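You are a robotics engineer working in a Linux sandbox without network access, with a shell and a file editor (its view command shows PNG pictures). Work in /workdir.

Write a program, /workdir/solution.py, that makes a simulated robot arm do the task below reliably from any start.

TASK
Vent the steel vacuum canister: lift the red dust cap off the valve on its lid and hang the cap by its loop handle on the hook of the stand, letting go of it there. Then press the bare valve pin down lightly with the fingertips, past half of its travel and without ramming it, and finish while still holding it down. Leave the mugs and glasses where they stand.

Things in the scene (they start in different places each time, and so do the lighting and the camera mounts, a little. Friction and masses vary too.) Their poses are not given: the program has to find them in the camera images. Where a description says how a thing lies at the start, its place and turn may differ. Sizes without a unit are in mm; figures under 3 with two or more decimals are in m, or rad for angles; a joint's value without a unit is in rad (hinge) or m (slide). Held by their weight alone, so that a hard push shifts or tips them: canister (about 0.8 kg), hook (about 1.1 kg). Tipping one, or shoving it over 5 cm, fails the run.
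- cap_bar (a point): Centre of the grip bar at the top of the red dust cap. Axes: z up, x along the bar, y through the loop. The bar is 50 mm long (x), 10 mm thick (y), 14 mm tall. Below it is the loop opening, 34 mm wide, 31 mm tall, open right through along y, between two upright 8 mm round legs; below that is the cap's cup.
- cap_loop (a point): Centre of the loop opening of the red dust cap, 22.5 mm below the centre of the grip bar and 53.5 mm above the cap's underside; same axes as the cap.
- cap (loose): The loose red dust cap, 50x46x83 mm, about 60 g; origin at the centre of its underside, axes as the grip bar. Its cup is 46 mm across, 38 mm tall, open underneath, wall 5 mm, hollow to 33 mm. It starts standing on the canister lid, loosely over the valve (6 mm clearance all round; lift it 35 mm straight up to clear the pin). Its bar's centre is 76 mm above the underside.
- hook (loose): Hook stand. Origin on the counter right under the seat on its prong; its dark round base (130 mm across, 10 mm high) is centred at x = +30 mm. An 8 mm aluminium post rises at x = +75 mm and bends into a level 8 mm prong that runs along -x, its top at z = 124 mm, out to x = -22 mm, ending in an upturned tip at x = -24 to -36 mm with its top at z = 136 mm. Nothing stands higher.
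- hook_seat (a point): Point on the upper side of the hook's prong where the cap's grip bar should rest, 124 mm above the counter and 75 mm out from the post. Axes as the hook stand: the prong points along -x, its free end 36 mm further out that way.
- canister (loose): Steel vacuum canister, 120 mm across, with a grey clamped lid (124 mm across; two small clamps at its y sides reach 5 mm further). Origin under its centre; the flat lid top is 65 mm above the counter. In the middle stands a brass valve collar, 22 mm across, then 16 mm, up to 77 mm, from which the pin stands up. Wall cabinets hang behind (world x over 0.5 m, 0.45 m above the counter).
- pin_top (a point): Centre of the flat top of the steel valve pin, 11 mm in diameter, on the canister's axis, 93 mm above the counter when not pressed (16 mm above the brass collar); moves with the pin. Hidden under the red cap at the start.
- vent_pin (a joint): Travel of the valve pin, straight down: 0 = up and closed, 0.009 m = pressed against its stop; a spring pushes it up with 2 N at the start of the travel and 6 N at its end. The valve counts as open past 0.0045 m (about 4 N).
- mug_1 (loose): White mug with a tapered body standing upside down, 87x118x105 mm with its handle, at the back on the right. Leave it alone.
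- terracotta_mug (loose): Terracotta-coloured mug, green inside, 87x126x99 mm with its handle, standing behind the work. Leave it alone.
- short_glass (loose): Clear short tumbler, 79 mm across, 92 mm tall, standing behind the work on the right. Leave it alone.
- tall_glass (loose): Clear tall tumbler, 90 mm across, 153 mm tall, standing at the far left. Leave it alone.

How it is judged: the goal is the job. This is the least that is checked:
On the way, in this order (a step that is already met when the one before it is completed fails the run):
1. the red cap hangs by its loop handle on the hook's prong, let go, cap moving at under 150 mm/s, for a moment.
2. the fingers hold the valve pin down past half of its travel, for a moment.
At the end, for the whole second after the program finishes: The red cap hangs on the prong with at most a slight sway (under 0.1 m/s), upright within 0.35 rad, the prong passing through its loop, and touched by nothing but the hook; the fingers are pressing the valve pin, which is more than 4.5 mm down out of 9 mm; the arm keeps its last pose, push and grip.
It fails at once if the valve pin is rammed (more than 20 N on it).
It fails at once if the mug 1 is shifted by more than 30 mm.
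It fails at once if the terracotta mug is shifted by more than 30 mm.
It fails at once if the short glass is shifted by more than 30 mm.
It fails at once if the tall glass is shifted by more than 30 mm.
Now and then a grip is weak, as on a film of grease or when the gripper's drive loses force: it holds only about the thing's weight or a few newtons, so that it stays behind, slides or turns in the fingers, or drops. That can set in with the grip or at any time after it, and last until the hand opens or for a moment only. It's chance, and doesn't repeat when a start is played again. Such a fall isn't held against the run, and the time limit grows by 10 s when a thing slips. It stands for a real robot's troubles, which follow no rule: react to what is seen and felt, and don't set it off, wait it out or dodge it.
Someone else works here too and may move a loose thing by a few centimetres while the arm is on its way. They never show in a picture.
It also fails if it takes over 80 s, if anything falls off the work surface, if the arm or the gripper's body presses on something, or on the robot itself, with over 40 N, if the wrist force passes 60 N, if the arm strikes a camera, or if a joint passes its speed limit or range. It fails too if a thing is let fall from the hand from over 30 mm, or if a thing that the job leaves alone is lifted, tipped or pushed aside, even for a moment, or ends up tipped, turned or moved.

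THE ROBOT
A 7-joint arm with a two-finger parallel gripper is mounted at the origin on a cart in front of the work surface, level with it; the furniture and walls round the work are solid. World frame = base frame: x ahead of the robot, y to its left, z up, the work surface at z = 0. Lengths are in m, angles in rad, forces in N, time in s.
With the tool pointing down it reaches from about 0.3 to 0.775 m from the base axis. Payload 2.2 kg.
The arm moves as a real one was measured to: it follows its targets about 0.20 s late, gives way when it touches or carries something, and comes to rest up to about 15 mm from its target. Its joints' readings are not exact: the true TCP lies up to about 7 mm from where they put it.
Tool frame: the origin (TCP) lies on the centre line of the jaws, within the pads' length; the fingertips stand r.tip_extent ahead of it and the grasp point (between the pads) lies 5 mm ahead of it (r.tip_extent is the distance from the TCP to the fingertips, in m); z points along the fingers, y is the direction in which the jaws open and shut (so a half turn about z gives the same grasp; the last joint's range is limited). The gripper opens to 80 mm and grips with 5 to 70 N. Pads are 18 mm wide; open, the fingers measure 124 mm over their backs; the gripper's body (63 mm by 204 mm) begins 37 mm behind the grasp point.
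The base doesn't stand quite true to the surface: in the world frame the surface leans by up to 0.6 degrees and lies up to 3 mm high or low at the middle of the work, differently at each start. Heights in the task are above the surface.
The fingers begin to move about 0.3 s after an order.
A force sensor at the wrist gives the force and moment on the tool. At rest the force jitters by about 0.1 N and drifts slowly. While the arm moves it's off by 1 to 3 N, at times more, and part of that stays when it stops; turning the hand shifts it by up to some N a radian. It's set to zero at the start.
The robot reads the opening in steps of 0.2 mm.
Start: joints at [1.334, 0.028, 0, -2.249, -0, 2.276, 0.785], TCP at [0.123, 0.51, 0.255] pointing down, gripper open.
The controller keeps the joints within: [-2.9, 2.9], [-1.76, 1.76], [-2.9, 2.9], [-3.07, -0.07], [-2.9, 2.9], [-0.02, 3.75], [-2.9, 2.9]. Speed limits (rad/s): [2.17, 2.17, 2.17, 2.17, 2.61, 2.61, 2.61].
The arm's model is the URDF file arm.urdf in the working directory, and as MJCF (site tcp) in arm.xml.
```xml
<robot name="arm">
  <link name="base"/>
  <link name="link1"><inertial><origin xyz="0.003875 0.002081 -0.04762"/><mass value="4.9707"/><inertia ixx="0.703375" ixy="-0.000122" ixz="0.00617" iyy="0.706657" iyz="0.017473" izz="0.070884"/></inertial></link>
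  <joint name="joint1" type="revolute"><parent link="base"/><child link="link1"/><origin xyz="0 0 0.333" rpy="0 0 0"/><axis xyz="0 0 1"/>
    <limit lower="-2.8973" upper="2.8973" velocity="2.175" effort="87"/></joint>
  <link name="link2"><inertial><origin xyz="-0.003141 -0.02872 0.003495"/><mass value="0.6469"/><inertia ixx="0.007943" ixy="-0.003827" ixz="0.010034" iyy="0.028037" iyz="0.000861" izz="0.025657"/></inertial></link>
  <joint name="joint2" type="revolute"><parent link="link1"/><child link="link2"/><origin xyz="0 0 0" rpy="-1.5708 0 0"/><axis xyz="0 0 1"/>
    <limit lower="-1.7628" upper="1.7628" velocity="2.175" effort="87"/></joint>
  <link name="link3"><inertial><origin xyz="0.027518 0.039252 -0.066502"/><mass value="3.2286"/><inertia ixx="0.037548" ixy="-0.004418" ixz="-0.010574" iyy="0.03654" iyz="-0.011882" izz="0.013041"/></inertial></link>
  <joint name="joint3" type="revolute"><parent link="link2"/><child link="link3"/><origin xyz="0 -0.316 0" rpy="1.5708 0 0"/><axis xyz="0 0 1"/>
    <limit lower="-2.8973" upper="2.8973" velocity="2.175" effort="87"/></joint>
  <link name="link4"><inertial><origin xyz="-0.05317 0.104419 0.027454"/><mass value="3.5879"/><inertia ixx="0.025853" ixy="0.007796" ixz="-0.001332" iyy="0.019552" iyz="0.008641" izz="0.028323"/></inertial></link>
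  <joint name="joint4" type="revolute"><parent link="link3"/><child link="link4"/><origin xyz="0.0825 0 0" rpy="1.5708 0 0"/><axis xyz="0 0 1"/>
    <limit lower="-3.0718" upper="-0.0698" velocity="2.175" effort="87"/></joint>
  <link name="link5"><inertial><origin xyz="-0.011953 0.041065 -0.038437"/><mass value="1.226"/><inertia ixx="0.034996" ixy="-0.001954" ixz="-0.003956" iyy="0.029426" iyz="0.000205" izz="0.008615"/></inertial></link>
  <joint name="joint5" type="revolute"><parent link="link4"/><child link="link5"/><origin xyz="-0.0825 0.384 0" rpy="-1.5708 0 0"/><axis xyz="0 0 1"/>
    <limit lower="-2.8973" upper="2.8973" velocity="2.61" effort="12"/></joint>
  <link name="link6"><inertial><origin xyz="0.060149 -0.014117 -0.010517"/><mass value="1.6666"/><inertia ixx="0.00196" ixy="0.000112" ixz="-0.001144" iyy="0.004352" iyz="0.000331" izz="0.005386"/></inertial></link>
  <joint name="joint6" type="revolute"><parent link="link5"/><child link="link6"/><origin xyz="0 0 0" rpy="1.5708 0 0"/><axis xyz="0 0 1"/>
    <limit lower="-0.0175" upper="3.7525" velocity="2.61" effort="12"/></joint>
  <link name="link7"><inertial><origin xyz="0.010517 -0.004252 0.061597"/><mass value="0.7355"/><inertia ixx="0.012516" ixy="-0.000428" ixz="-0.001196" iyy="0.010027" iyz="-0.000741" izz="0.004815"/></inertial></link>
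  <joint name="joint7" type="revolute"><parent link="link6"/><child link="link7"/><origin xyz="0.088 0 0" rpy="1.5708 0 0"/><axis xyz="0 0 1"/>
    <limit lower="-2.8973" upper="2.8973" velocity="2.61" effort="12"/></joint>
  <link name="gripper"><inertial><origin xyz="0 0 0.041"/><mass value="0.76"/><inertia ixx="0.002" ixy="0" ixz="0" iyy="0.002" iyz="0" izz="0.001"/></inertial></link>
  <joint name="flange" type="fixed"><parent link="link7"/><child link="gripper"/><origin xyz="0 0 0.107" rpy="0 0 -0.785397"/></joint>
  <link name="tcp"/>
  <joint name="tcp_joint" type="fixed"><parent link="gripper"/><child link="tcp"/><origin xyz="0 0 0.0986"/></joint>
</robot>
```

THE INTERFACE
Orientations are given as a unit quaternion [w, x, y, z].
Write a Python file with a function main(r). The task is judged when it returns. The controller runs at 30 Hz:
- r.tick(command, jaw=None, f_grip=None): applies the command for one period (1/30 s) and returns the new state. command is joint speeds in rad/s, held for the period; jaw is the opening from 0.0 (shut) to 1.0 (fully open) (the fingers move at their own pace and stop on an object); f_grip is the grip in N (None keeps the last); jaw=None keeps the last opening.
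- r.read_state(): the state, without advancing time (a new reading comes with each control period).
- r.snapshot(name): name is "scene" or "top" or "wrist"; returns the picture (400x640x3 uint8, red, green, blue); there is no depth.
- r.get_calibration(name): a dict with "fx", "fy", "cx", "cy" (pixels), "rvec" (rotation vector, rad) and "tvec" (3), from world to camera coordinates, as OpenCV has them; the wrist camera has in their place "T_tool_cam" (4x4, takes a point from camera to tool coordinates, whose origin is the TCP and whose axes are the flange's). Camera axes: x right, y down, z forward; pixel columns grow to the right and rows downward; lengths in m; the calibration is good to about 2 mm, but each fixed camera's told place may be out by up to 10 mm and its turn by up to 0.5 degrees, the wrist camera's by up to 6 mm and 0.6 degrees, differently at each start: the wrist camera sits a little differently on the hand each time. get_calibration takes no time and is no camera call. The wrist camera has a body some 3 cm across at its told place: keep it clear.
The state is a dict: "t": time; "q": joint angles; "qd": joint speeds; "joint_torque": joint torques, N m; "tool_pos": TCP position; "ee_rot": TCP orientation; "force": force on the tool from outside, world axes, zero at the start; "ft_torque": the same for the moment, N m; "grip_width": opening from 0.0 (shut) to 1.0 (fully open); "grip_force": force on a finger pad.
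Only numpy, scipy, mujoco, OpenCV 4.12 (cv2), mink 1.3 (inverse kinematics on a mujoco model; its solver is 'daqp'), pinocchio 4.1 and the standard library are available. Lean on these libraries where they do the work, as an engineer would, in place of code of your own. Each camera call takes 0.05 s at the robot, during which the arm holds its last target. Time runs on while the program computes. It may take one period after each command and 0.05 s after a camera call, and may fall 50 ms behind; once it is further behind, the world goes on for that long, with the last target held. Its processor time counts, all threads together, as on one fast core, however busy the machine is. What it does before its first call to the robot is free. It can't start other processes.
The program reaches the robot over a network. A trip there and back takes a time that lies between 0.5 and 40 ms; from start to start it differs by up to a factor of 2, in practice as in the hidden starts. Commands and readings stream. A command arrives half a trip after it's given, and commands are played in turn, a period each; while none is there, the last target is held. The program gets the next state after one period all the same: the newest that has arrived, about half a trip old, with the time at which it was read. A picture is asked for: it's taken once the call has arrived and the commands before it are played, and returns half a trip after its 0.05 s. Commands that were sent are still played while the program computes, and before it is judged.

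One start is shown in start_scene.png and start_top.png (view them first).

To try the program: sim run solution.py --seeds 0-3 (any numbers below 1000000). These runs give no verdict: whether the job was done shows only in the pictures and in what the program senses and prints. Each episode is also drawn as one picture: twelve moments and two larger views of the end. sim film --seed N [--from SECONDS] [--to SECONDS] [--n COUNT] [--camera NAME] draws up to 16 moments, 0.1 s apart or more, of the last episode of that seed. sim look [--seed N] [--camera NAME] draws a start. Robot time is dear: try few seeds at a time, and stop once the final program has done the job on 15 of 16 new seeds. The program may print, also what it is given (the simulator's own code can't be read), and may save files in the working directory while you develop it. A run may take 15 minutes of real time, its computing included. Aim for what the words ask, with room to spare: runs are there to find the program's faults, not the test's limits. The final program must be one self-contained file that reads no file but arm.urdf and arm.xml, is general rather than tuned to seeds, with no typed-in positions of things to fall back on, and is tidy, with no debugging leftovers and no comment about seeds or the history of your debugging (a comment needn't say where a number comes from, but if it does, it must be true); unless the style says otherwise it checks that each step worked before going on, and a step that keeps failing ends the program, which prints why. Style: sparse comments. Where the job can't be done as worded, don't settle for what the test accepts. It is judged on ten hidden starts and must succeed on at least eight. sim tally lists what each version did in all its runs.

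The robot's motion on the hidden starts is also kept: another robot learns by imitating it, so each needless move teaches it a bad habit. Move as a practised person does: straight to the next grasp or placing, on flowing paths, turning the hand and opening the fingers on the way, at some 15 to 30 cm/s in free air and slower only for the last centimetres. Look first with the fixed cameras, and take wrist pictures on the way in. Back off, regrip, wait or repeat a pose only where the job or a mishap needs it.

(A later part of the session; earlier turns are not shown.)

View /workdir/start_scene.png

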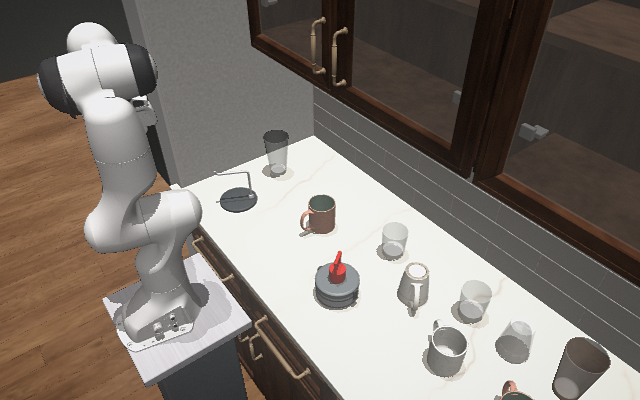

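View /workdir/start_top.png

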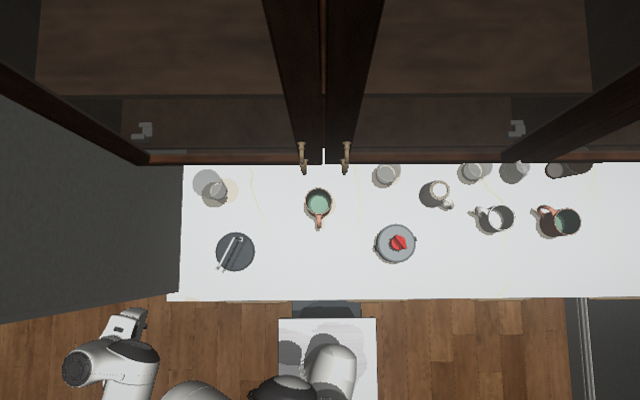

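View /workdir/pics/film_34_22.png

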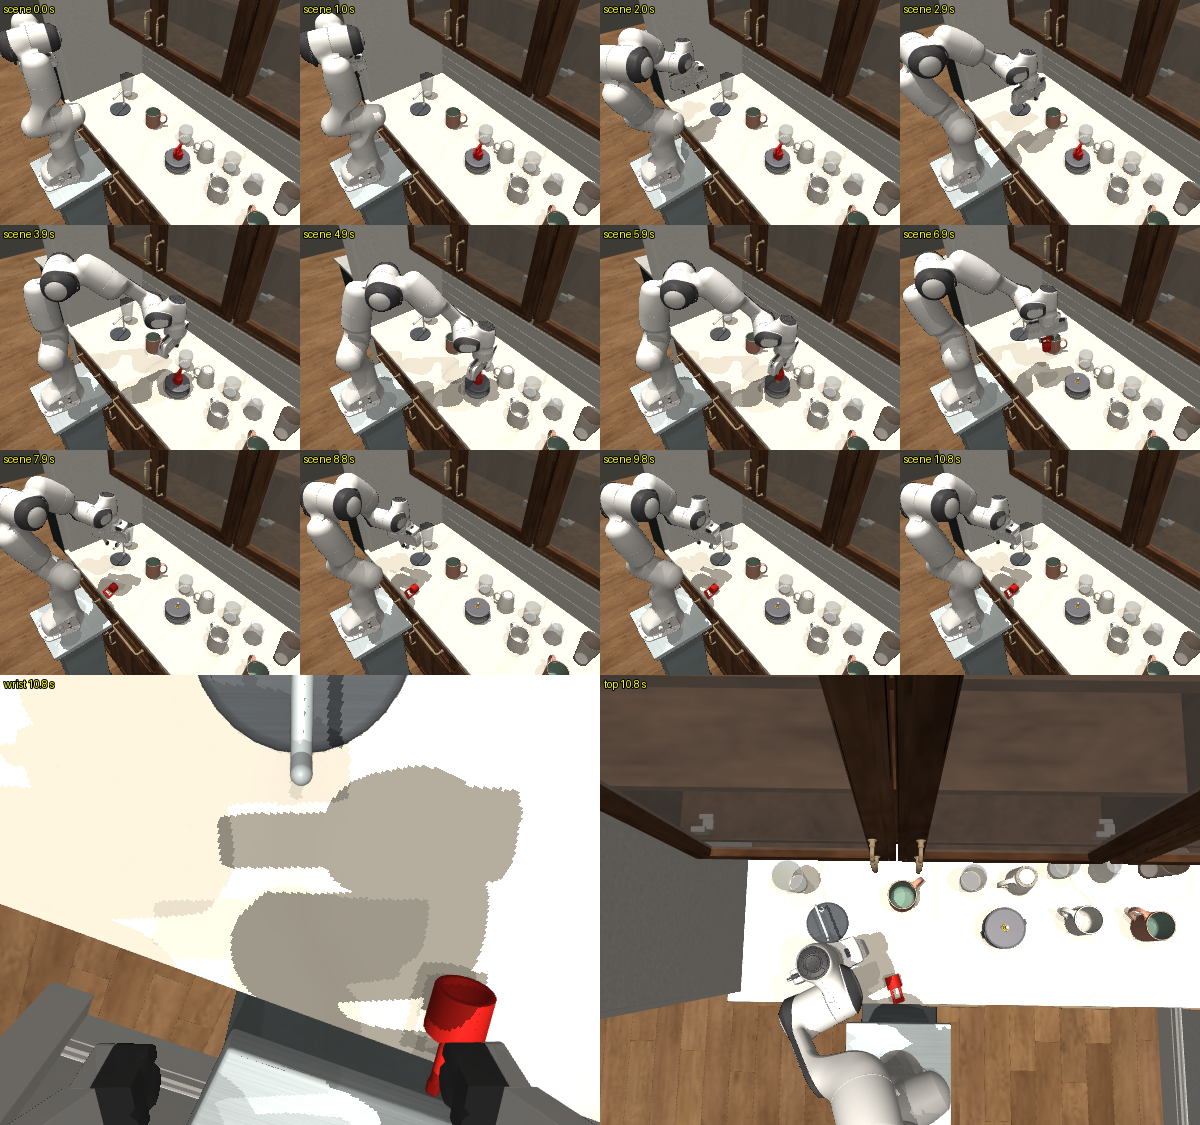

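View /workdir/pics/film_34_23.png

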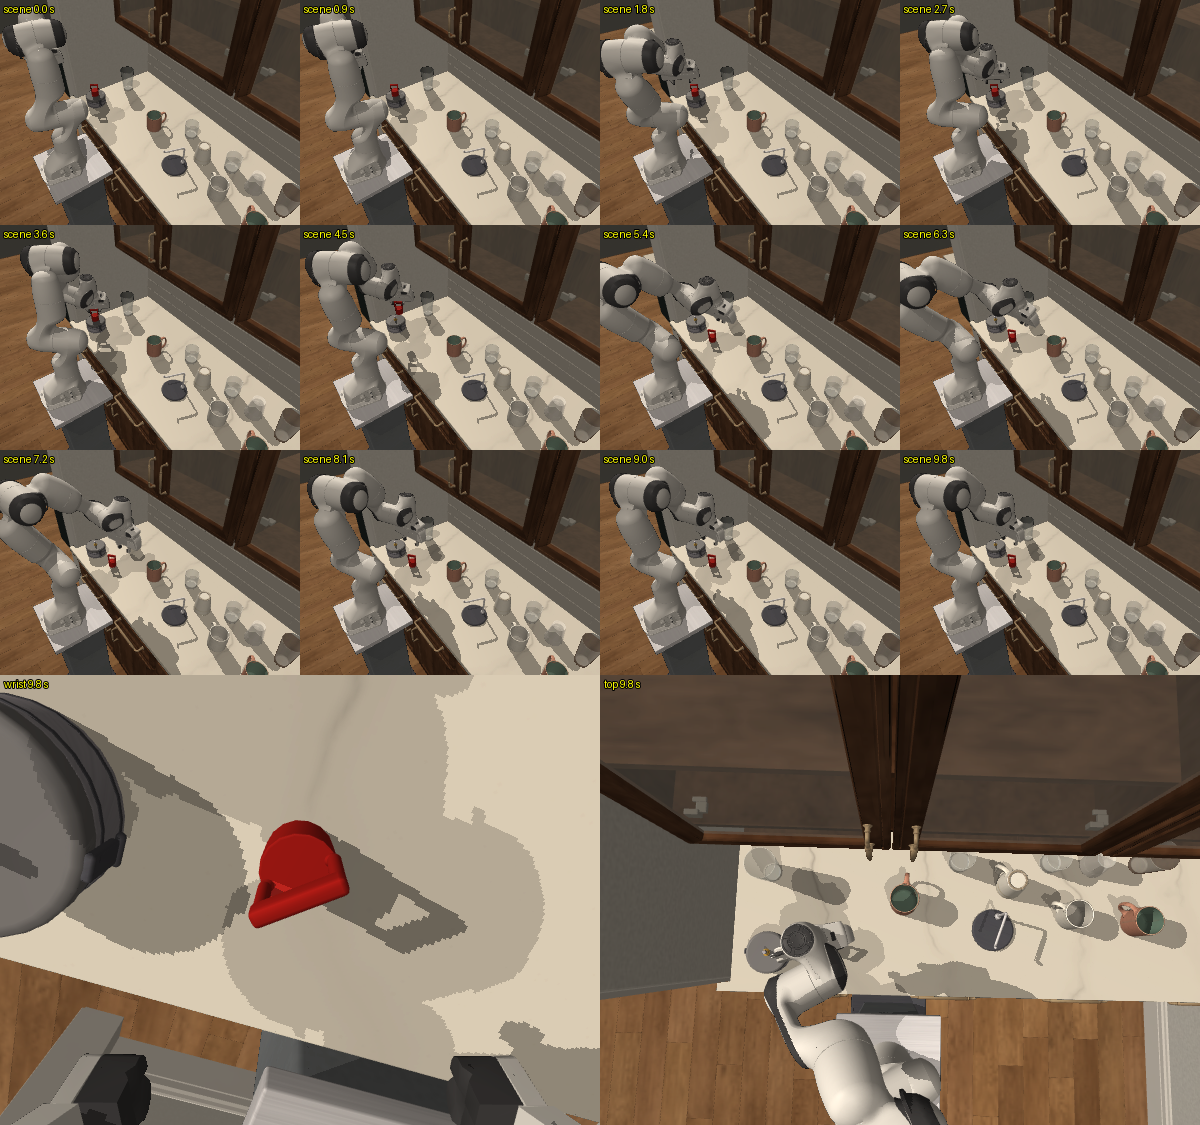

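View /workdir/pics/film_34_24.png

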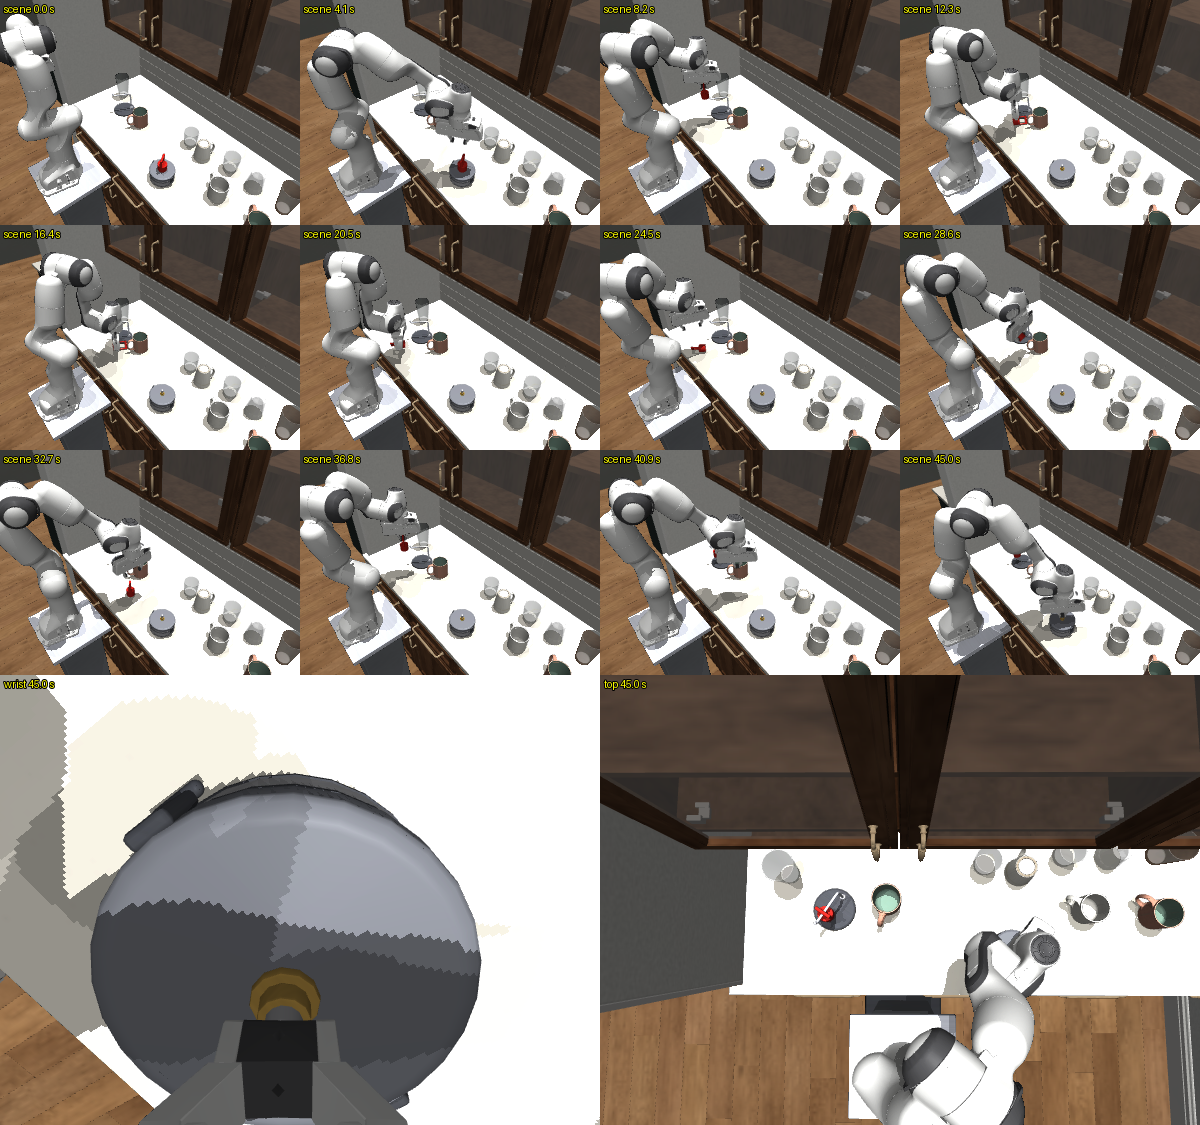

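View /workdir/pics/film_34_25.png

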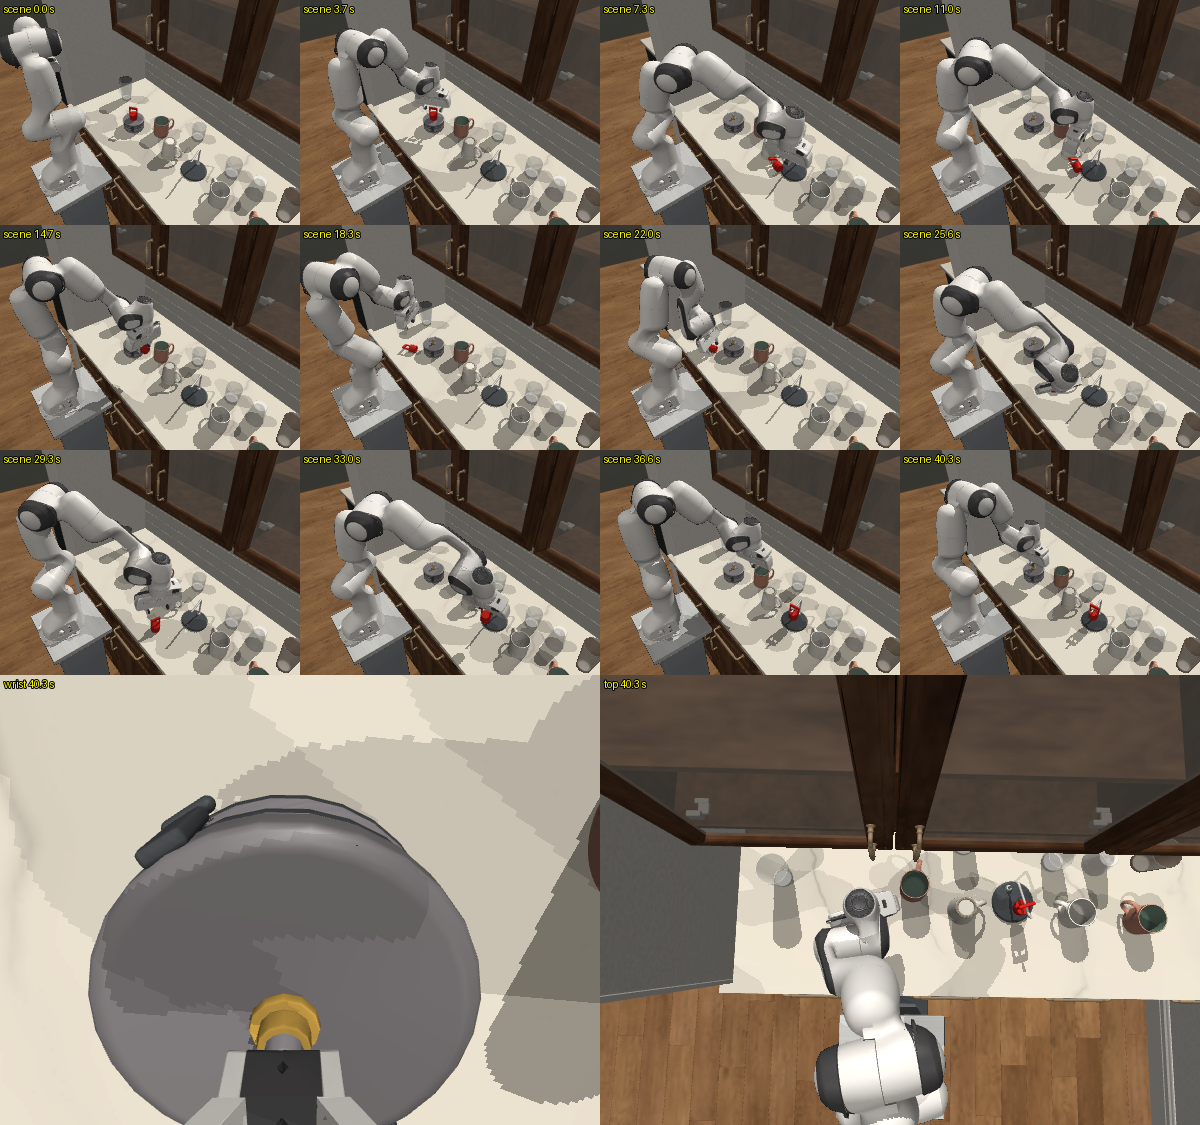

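```bash
cd /workdir; python an.py 0.499_-0.039 0.486_0.019 | cut -c1-130
```

View /workdir/b.png

```text
d/r0.499_-0.039.pkl
3 wrist 2.02 CAP [331.6 364.   70.2] [ -0.   -0.1 -32. ] fit 0.93 tcp [279. 323. 244.] w 77.9
4 wrist 2.34 CAP [332.8 363.9  66.8] [ -0.2  -0.1 -32.5] fit 0.86 tcp [328. 364. 211.] w 77.9
8 wrist 8.29 CAP [354.1 196.    1.5] [  0.2   1.1 131.3] fit 1.00 tcp [352. 195. 199.] w 77.9
8 wrist 8.29 CAP [354.1 196.    1.5] [ -0.9   0.2 -48.7] fit 1.00 tcp [352. 195. 199.] w 77.9
8 wrist 8.29 CAP [354.  195.9   1.1] [1.000e-01 1.000e+00 1.312e+02] fit 1.00 tcp [352. 195. 199.] w 77.9
8 wrist 8.29 CAP [354.  195.9   1.1] [ -0.8   0.1 -48.8] fit 1.00 tcp [352. 195. 199.] w 77.9
8 wrist 8.29 CAP [341.8 183.3  -9.2] [ -16.1  -31.6 -168.3] fit 0.62 tcp [352. 195. 199.] w 77.9
8 wrist 8.29 CAP [346.9 187.2  16. ] [ 24.9  28.1 175.5] fit 0.56 tcp [352. 195. 199.] w 77.9
8 wrist 8.29 CAP [355.3 195.8   7.3] [  3.7   3.2 152.8] fit 0.53 tcp [352. 195. 199.] w 77.9
8 wrist 8.29 CAP [355.4 195.9   8. ] [ -2.5   3.3 -25.9] fit 0.53 tcp [352. 195. 199.] w 77.9
d/r0.486_0.019.pkl
3 wrist 3.88 CAP [ 328.8 -311.9   64.1] [ 0.   0.  37.4] fit 0.18 tcp [ 370. -251.  246.] w 44.9
3 wrist 3.88 CAP [ 340.9 -327.3   63. ] [-0.  -0.  33.4] fit 0.89 tcp [ 370. -251.  246.] w 44.9
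4 wrist 4.23 CAP [ 340.1 -327.    62.5] [-0.1 -0.  32.8] fit 0.88 tcp [ 340. -312.  218.] w 44.9
5 wrist 8.18 CAP [-0.4 -0.1 82.1] [180.    0.2   1.2] fit 1.00 tcp [372. 202. 250.] w 9.8
5 wrist 8.18 HOOK [440.  219.1   6.8] [  0.9  -0.2 -28.8] fit 0.87 tcp [372. 202. 250.] w 9.8
6 wrist 8.64 CAP [ 0.5 -0.8 82. ] [179.9   0.2   2.3] fit 0.03 tcp [369. 263. 218.] w 5.6
6 wrist 8.64 CAP [-35.3  -0.   90.1] [1.749e+02 1.000e-01 4.240e+01] fit 0.02 tcp [369. 263. 218.] w 5.6
7 wrist 9.89 CAP [369.1 144.7  16.6] [101.7   2.8  87.2] fit 0.89 tcp [379. 250. 212.] w 6.6
7 wrist 9.89 CAP [383.7 128.5   7. ] [ 10.4  42.  146.8] fit 0.50 tcp [379. 250. 212.] w 6.6
7 wrist 9.89 CAP [377.8 112.5 -24.9] [ 29.   31.5 140.9] fit 0.53 tcp [379. 250. 212.] w 6.6
7 wrist 9.89 CAP [378.2 120.  -12.1] [ 21.   35.3 152.6] fit 0.33 tcp [379. 250. 212.] w 6.6
7 wrist 9.89 CAP [368.9 146.6  21.1] [102.1   2.1  92.9] fit 0.77 tcp [379. 250. 212.] w 6.6
7 wrist 9.89 CAP [382.1 125.3  -0.9] [ 13.   34.7 123.2] fit 0.41 tcp [379. 250. 212.] w 6.6
7 wrist 9.89 CAP [389.6 132.2  13.2] [  8.3  40.7 166.9] fit 0.41 tcp [379. 250. 212.] w 6.6
7 wrist 9.89 CAP [376.3 127.5  -3.7] [108.7  25.3  22.6] fit 0.38 tcp [379. 250. 212.] w 6.6
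8 wrist 11.55 CAP [371.9 147.1  21.4] [100.1   3.6  88.9] fit 0.97 tcp [383. 142. 165.] w 77.9
9 wrist 11.77 CAP [371.8 146.9  22.7] [100.4   4.1  88.6] fit 0.93 tcp [384. 136. 126.] w 77.9
10 wrist 14.86 CAP [372.4 147.7  20.2] [100.    3.   88.8] fit 0.93 tcp [384. 137. 214.] w 78.3
10 wrist 14.86 CAP [372.9 146.1  16.8] [47.9 74.7  6.2] fit 0.68 tcp [384. 137. 214.] w 78.3
10 wrist 14.86 CAP [388.9 139.8 -13.8] [20.2 31.5  2.2] fit 0.54 tcp [384. 137. 214.] w 78.3
10 wrist 14.86 CAP [372.6 147.6  19.8] [100.    3.3  88.3] fit 0.94 tcp [384. 137. 214.] w 78.3
10 wrist 14.86 CAP [388.5 134.3 -26.7] [ 39.8   3.8 112.8] fit 0.51 tcp [384. 137. 214.] w 78.3
10 wrist 14.86 CAP [374.6 145.5  12. ] [49.9 76.3  6.7] fit 0.67 tcp [384. 137. 214.] w 78.3
10 wrist 14.86 CAP [371.8 147.1  20.8] [100.1   3.8  89.3] fit 0.92 tcp [384. 137. 214.] w 78.3
10 wrist 14.86 CAP [384.6 138.5  -3.7] [15.5 32.5  1.9] fit 0.48 tcp [384. 137. 214.] w 78.3
11 wrist 15.60 CAP [371.9 147.2  21.5] [100.    3.6  88.8] fit 0.94 tcp [388. 138. 173.] w 77.9
12 wrist 15.82 CAP [371.8 146.9  22.9] [100.5   3.8  88.6] fit 0.93 tcp [387. 137. 119.] w 77.9
13 wrist 22.67 CAP [327.2 171.5  20.5] [  1.3 -92.7 -57.1] fit 0.95 tcp [307. 180. 212.] w 73.1
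13 wrist 22.67 CAP [327.  171.6  20.1] [  1.5 -92.8 -57.4] fit 0.97 tcp [307. 180. 212.] w 73.1
13 wrist 22.67 CAP [326.2 172.8  15.9] [ 105.1  -71.5 -127.2] fit 0.72 tcp [307. 180. 212.] w 73.1
13 wrist 22.67 CAP [309.4 182.3 -25.3] [  31.   -26.8 -172.4] fit 0.43 tcp [307. 180. 212.] w 73.1
13 wrist 22.67 CAP [313.7 184.9 -15.6] [  3.  -35.6 -66.8] fit 0.51 tcp [307. 180. 212.] w 73.1
13 wrist 22.67 CAP [315.7 182.8  -5.7] [-51.1  24.1 167.9] fit 0.57 tcp [307. 180. 212.] w 73.1
13 wrist 22.67 CAP [326.7 173.   16.8] [ 105.2  -70.3 -127.3] fit 0.69 tcp [307. 180. 212.] w 73.1
13 wrist 22.67 CAP [325.8 173.5  13.8] [ 105.5  -72.  -125.3] fit 0.66 tcp [307. 180. 212.] w 73.1
14 wrist 25.42 CAP [328.4 168.5  20.8] [  1.7 -92.2 -56.9] fit 0.93 tcp [269. 213. 144.] w 77.9
15 wrist 25.60 CAP [327.4 168.4  21.3] [  1.4 -92.  -57.1] fit 0.94 tcp [273. 216. 124.] w 77.9
16 wrist 32.72 CAP [354.4 -52.4  -1.9] [-1.  -0.4 52.9] fit 0.93 tcp [346. -96. 209.] w 72.9
16 wrist 32.72 CAP [354.4 -52.4  -1.9] [   0.5   -1.1 -127.1] fit 0.93 tcp [346. -96. 209.] w 72.9
16 wrist 32.72 CAP [354.4 -52.4  -2. ] [-0.9 -0.4 52.5] fit 0.91 tcp [346. -96. 209.] w 72.9
16 wrist 32.72 CAP [354.4 -52.4  -2. ] [   0.5   -1.1 -127.5] fit 0.91 tcp [346. -96. 209.] w 72.9
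16 wrist 32.72 CAP [355.8 -52.    0. ] [-2.8 -1.7 79. ] fit 0.65 tcp [346. -96. 209.] w 72.9
16 wrist 32.72 CAP [355.8 -52.    0. ] [   1.8   -3.  -100.9] fit 0.65 tcp [346. -96. 209.] w 72.9
16 wrist 32.72 CAP [ 3.562e+02 -5.280e+01 -2.000e-01] [-3.1 -2.9 27.3] fit 0.62 tcp [346. -96. 209.] w 72.9
16 wrist 32.72 CAP [ 3.563e+02 -5.290e+01  1.000e-01] [   4.1   -4.5 -152.1] fit 0.62 tcp [346. -96. 209.] w 72.9
17 wrist 33.54 CAP [353.4 -52.8  -0.7] [-0.9 -0.4 54.5] fit 0.93 tcp [351. -75. 196.] w 55.7
18 wrist 33.87 CAP [353.  -52.1  -0.9] [-0.8 -0.4 53.7] fit 0.86 tcp [353. -53. 157.] w 44.9
19 wrist 36.75 CAP [-1.1  0.1 81.6] [179.3   0.2  -0.4] fit 0.87 tcp [357. 177. 249.] w 9.8
19 wrist 36.75 HOOK [448.9 227.1   5.7] [  1.1  -0.2 -34.5] fit 0.93 tcp [357. 177. 249.] w 9.8
20 wrist 37.17 CAP [-1.1 -0.  81.4] [179.4   0.3   0.2] fit 0.87 tcp [368. 260. 229.] w 9.8
20 wrist 37.17 HOOK [448.5 227.1   5.9] [  1.4  -0.3 -34.5] fit 0.92 tcp [368. 260. 229.] w 9.8
21 wrist 37.62 CAP [-1.  -0.1 81. ] [179.6   0.3   0.7] fit 0.95 tcp [387. 266. 160.] w 9.8
21 wrist 37.62 HOOK [448.2 226.8   6.4] [  1.4  -0.3 -34.6] fit 0.95 tcp [387. 266. 160.] w 9.8
22 wrist 38.48 CAP [-0.7 -0.  80.6] [179.7   0.4   0.9] fit 0.84 tcp [440. 228. 160.] w 9.8
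22 wrist 38.48 HOOK [448.6 225.8   5.9] [  1.3  -0.4 -34.6] fit 0.95 tcp [440. 228. 160.] w 9.8
23 wrist 39.66 CAP [450.  219.4  58.7] [-0.2  0.9 54.3] fit 0.77 tcp [451. 219. 178.] w 18.8
24 wrist 41.61 CANISTER [ 341.8 -327.5   -1.5] [ 0.1 -0.   0. ] fit 0.85 tcp [ 355. -256.  200.] w 0.4
25 wrist 41.93 CANISTER [ 341.7 -326.3   -1. ] [ 0.1 -0.   0. ] fit 0.89 tcp [ 344. -318.  172.] w 0.4
```

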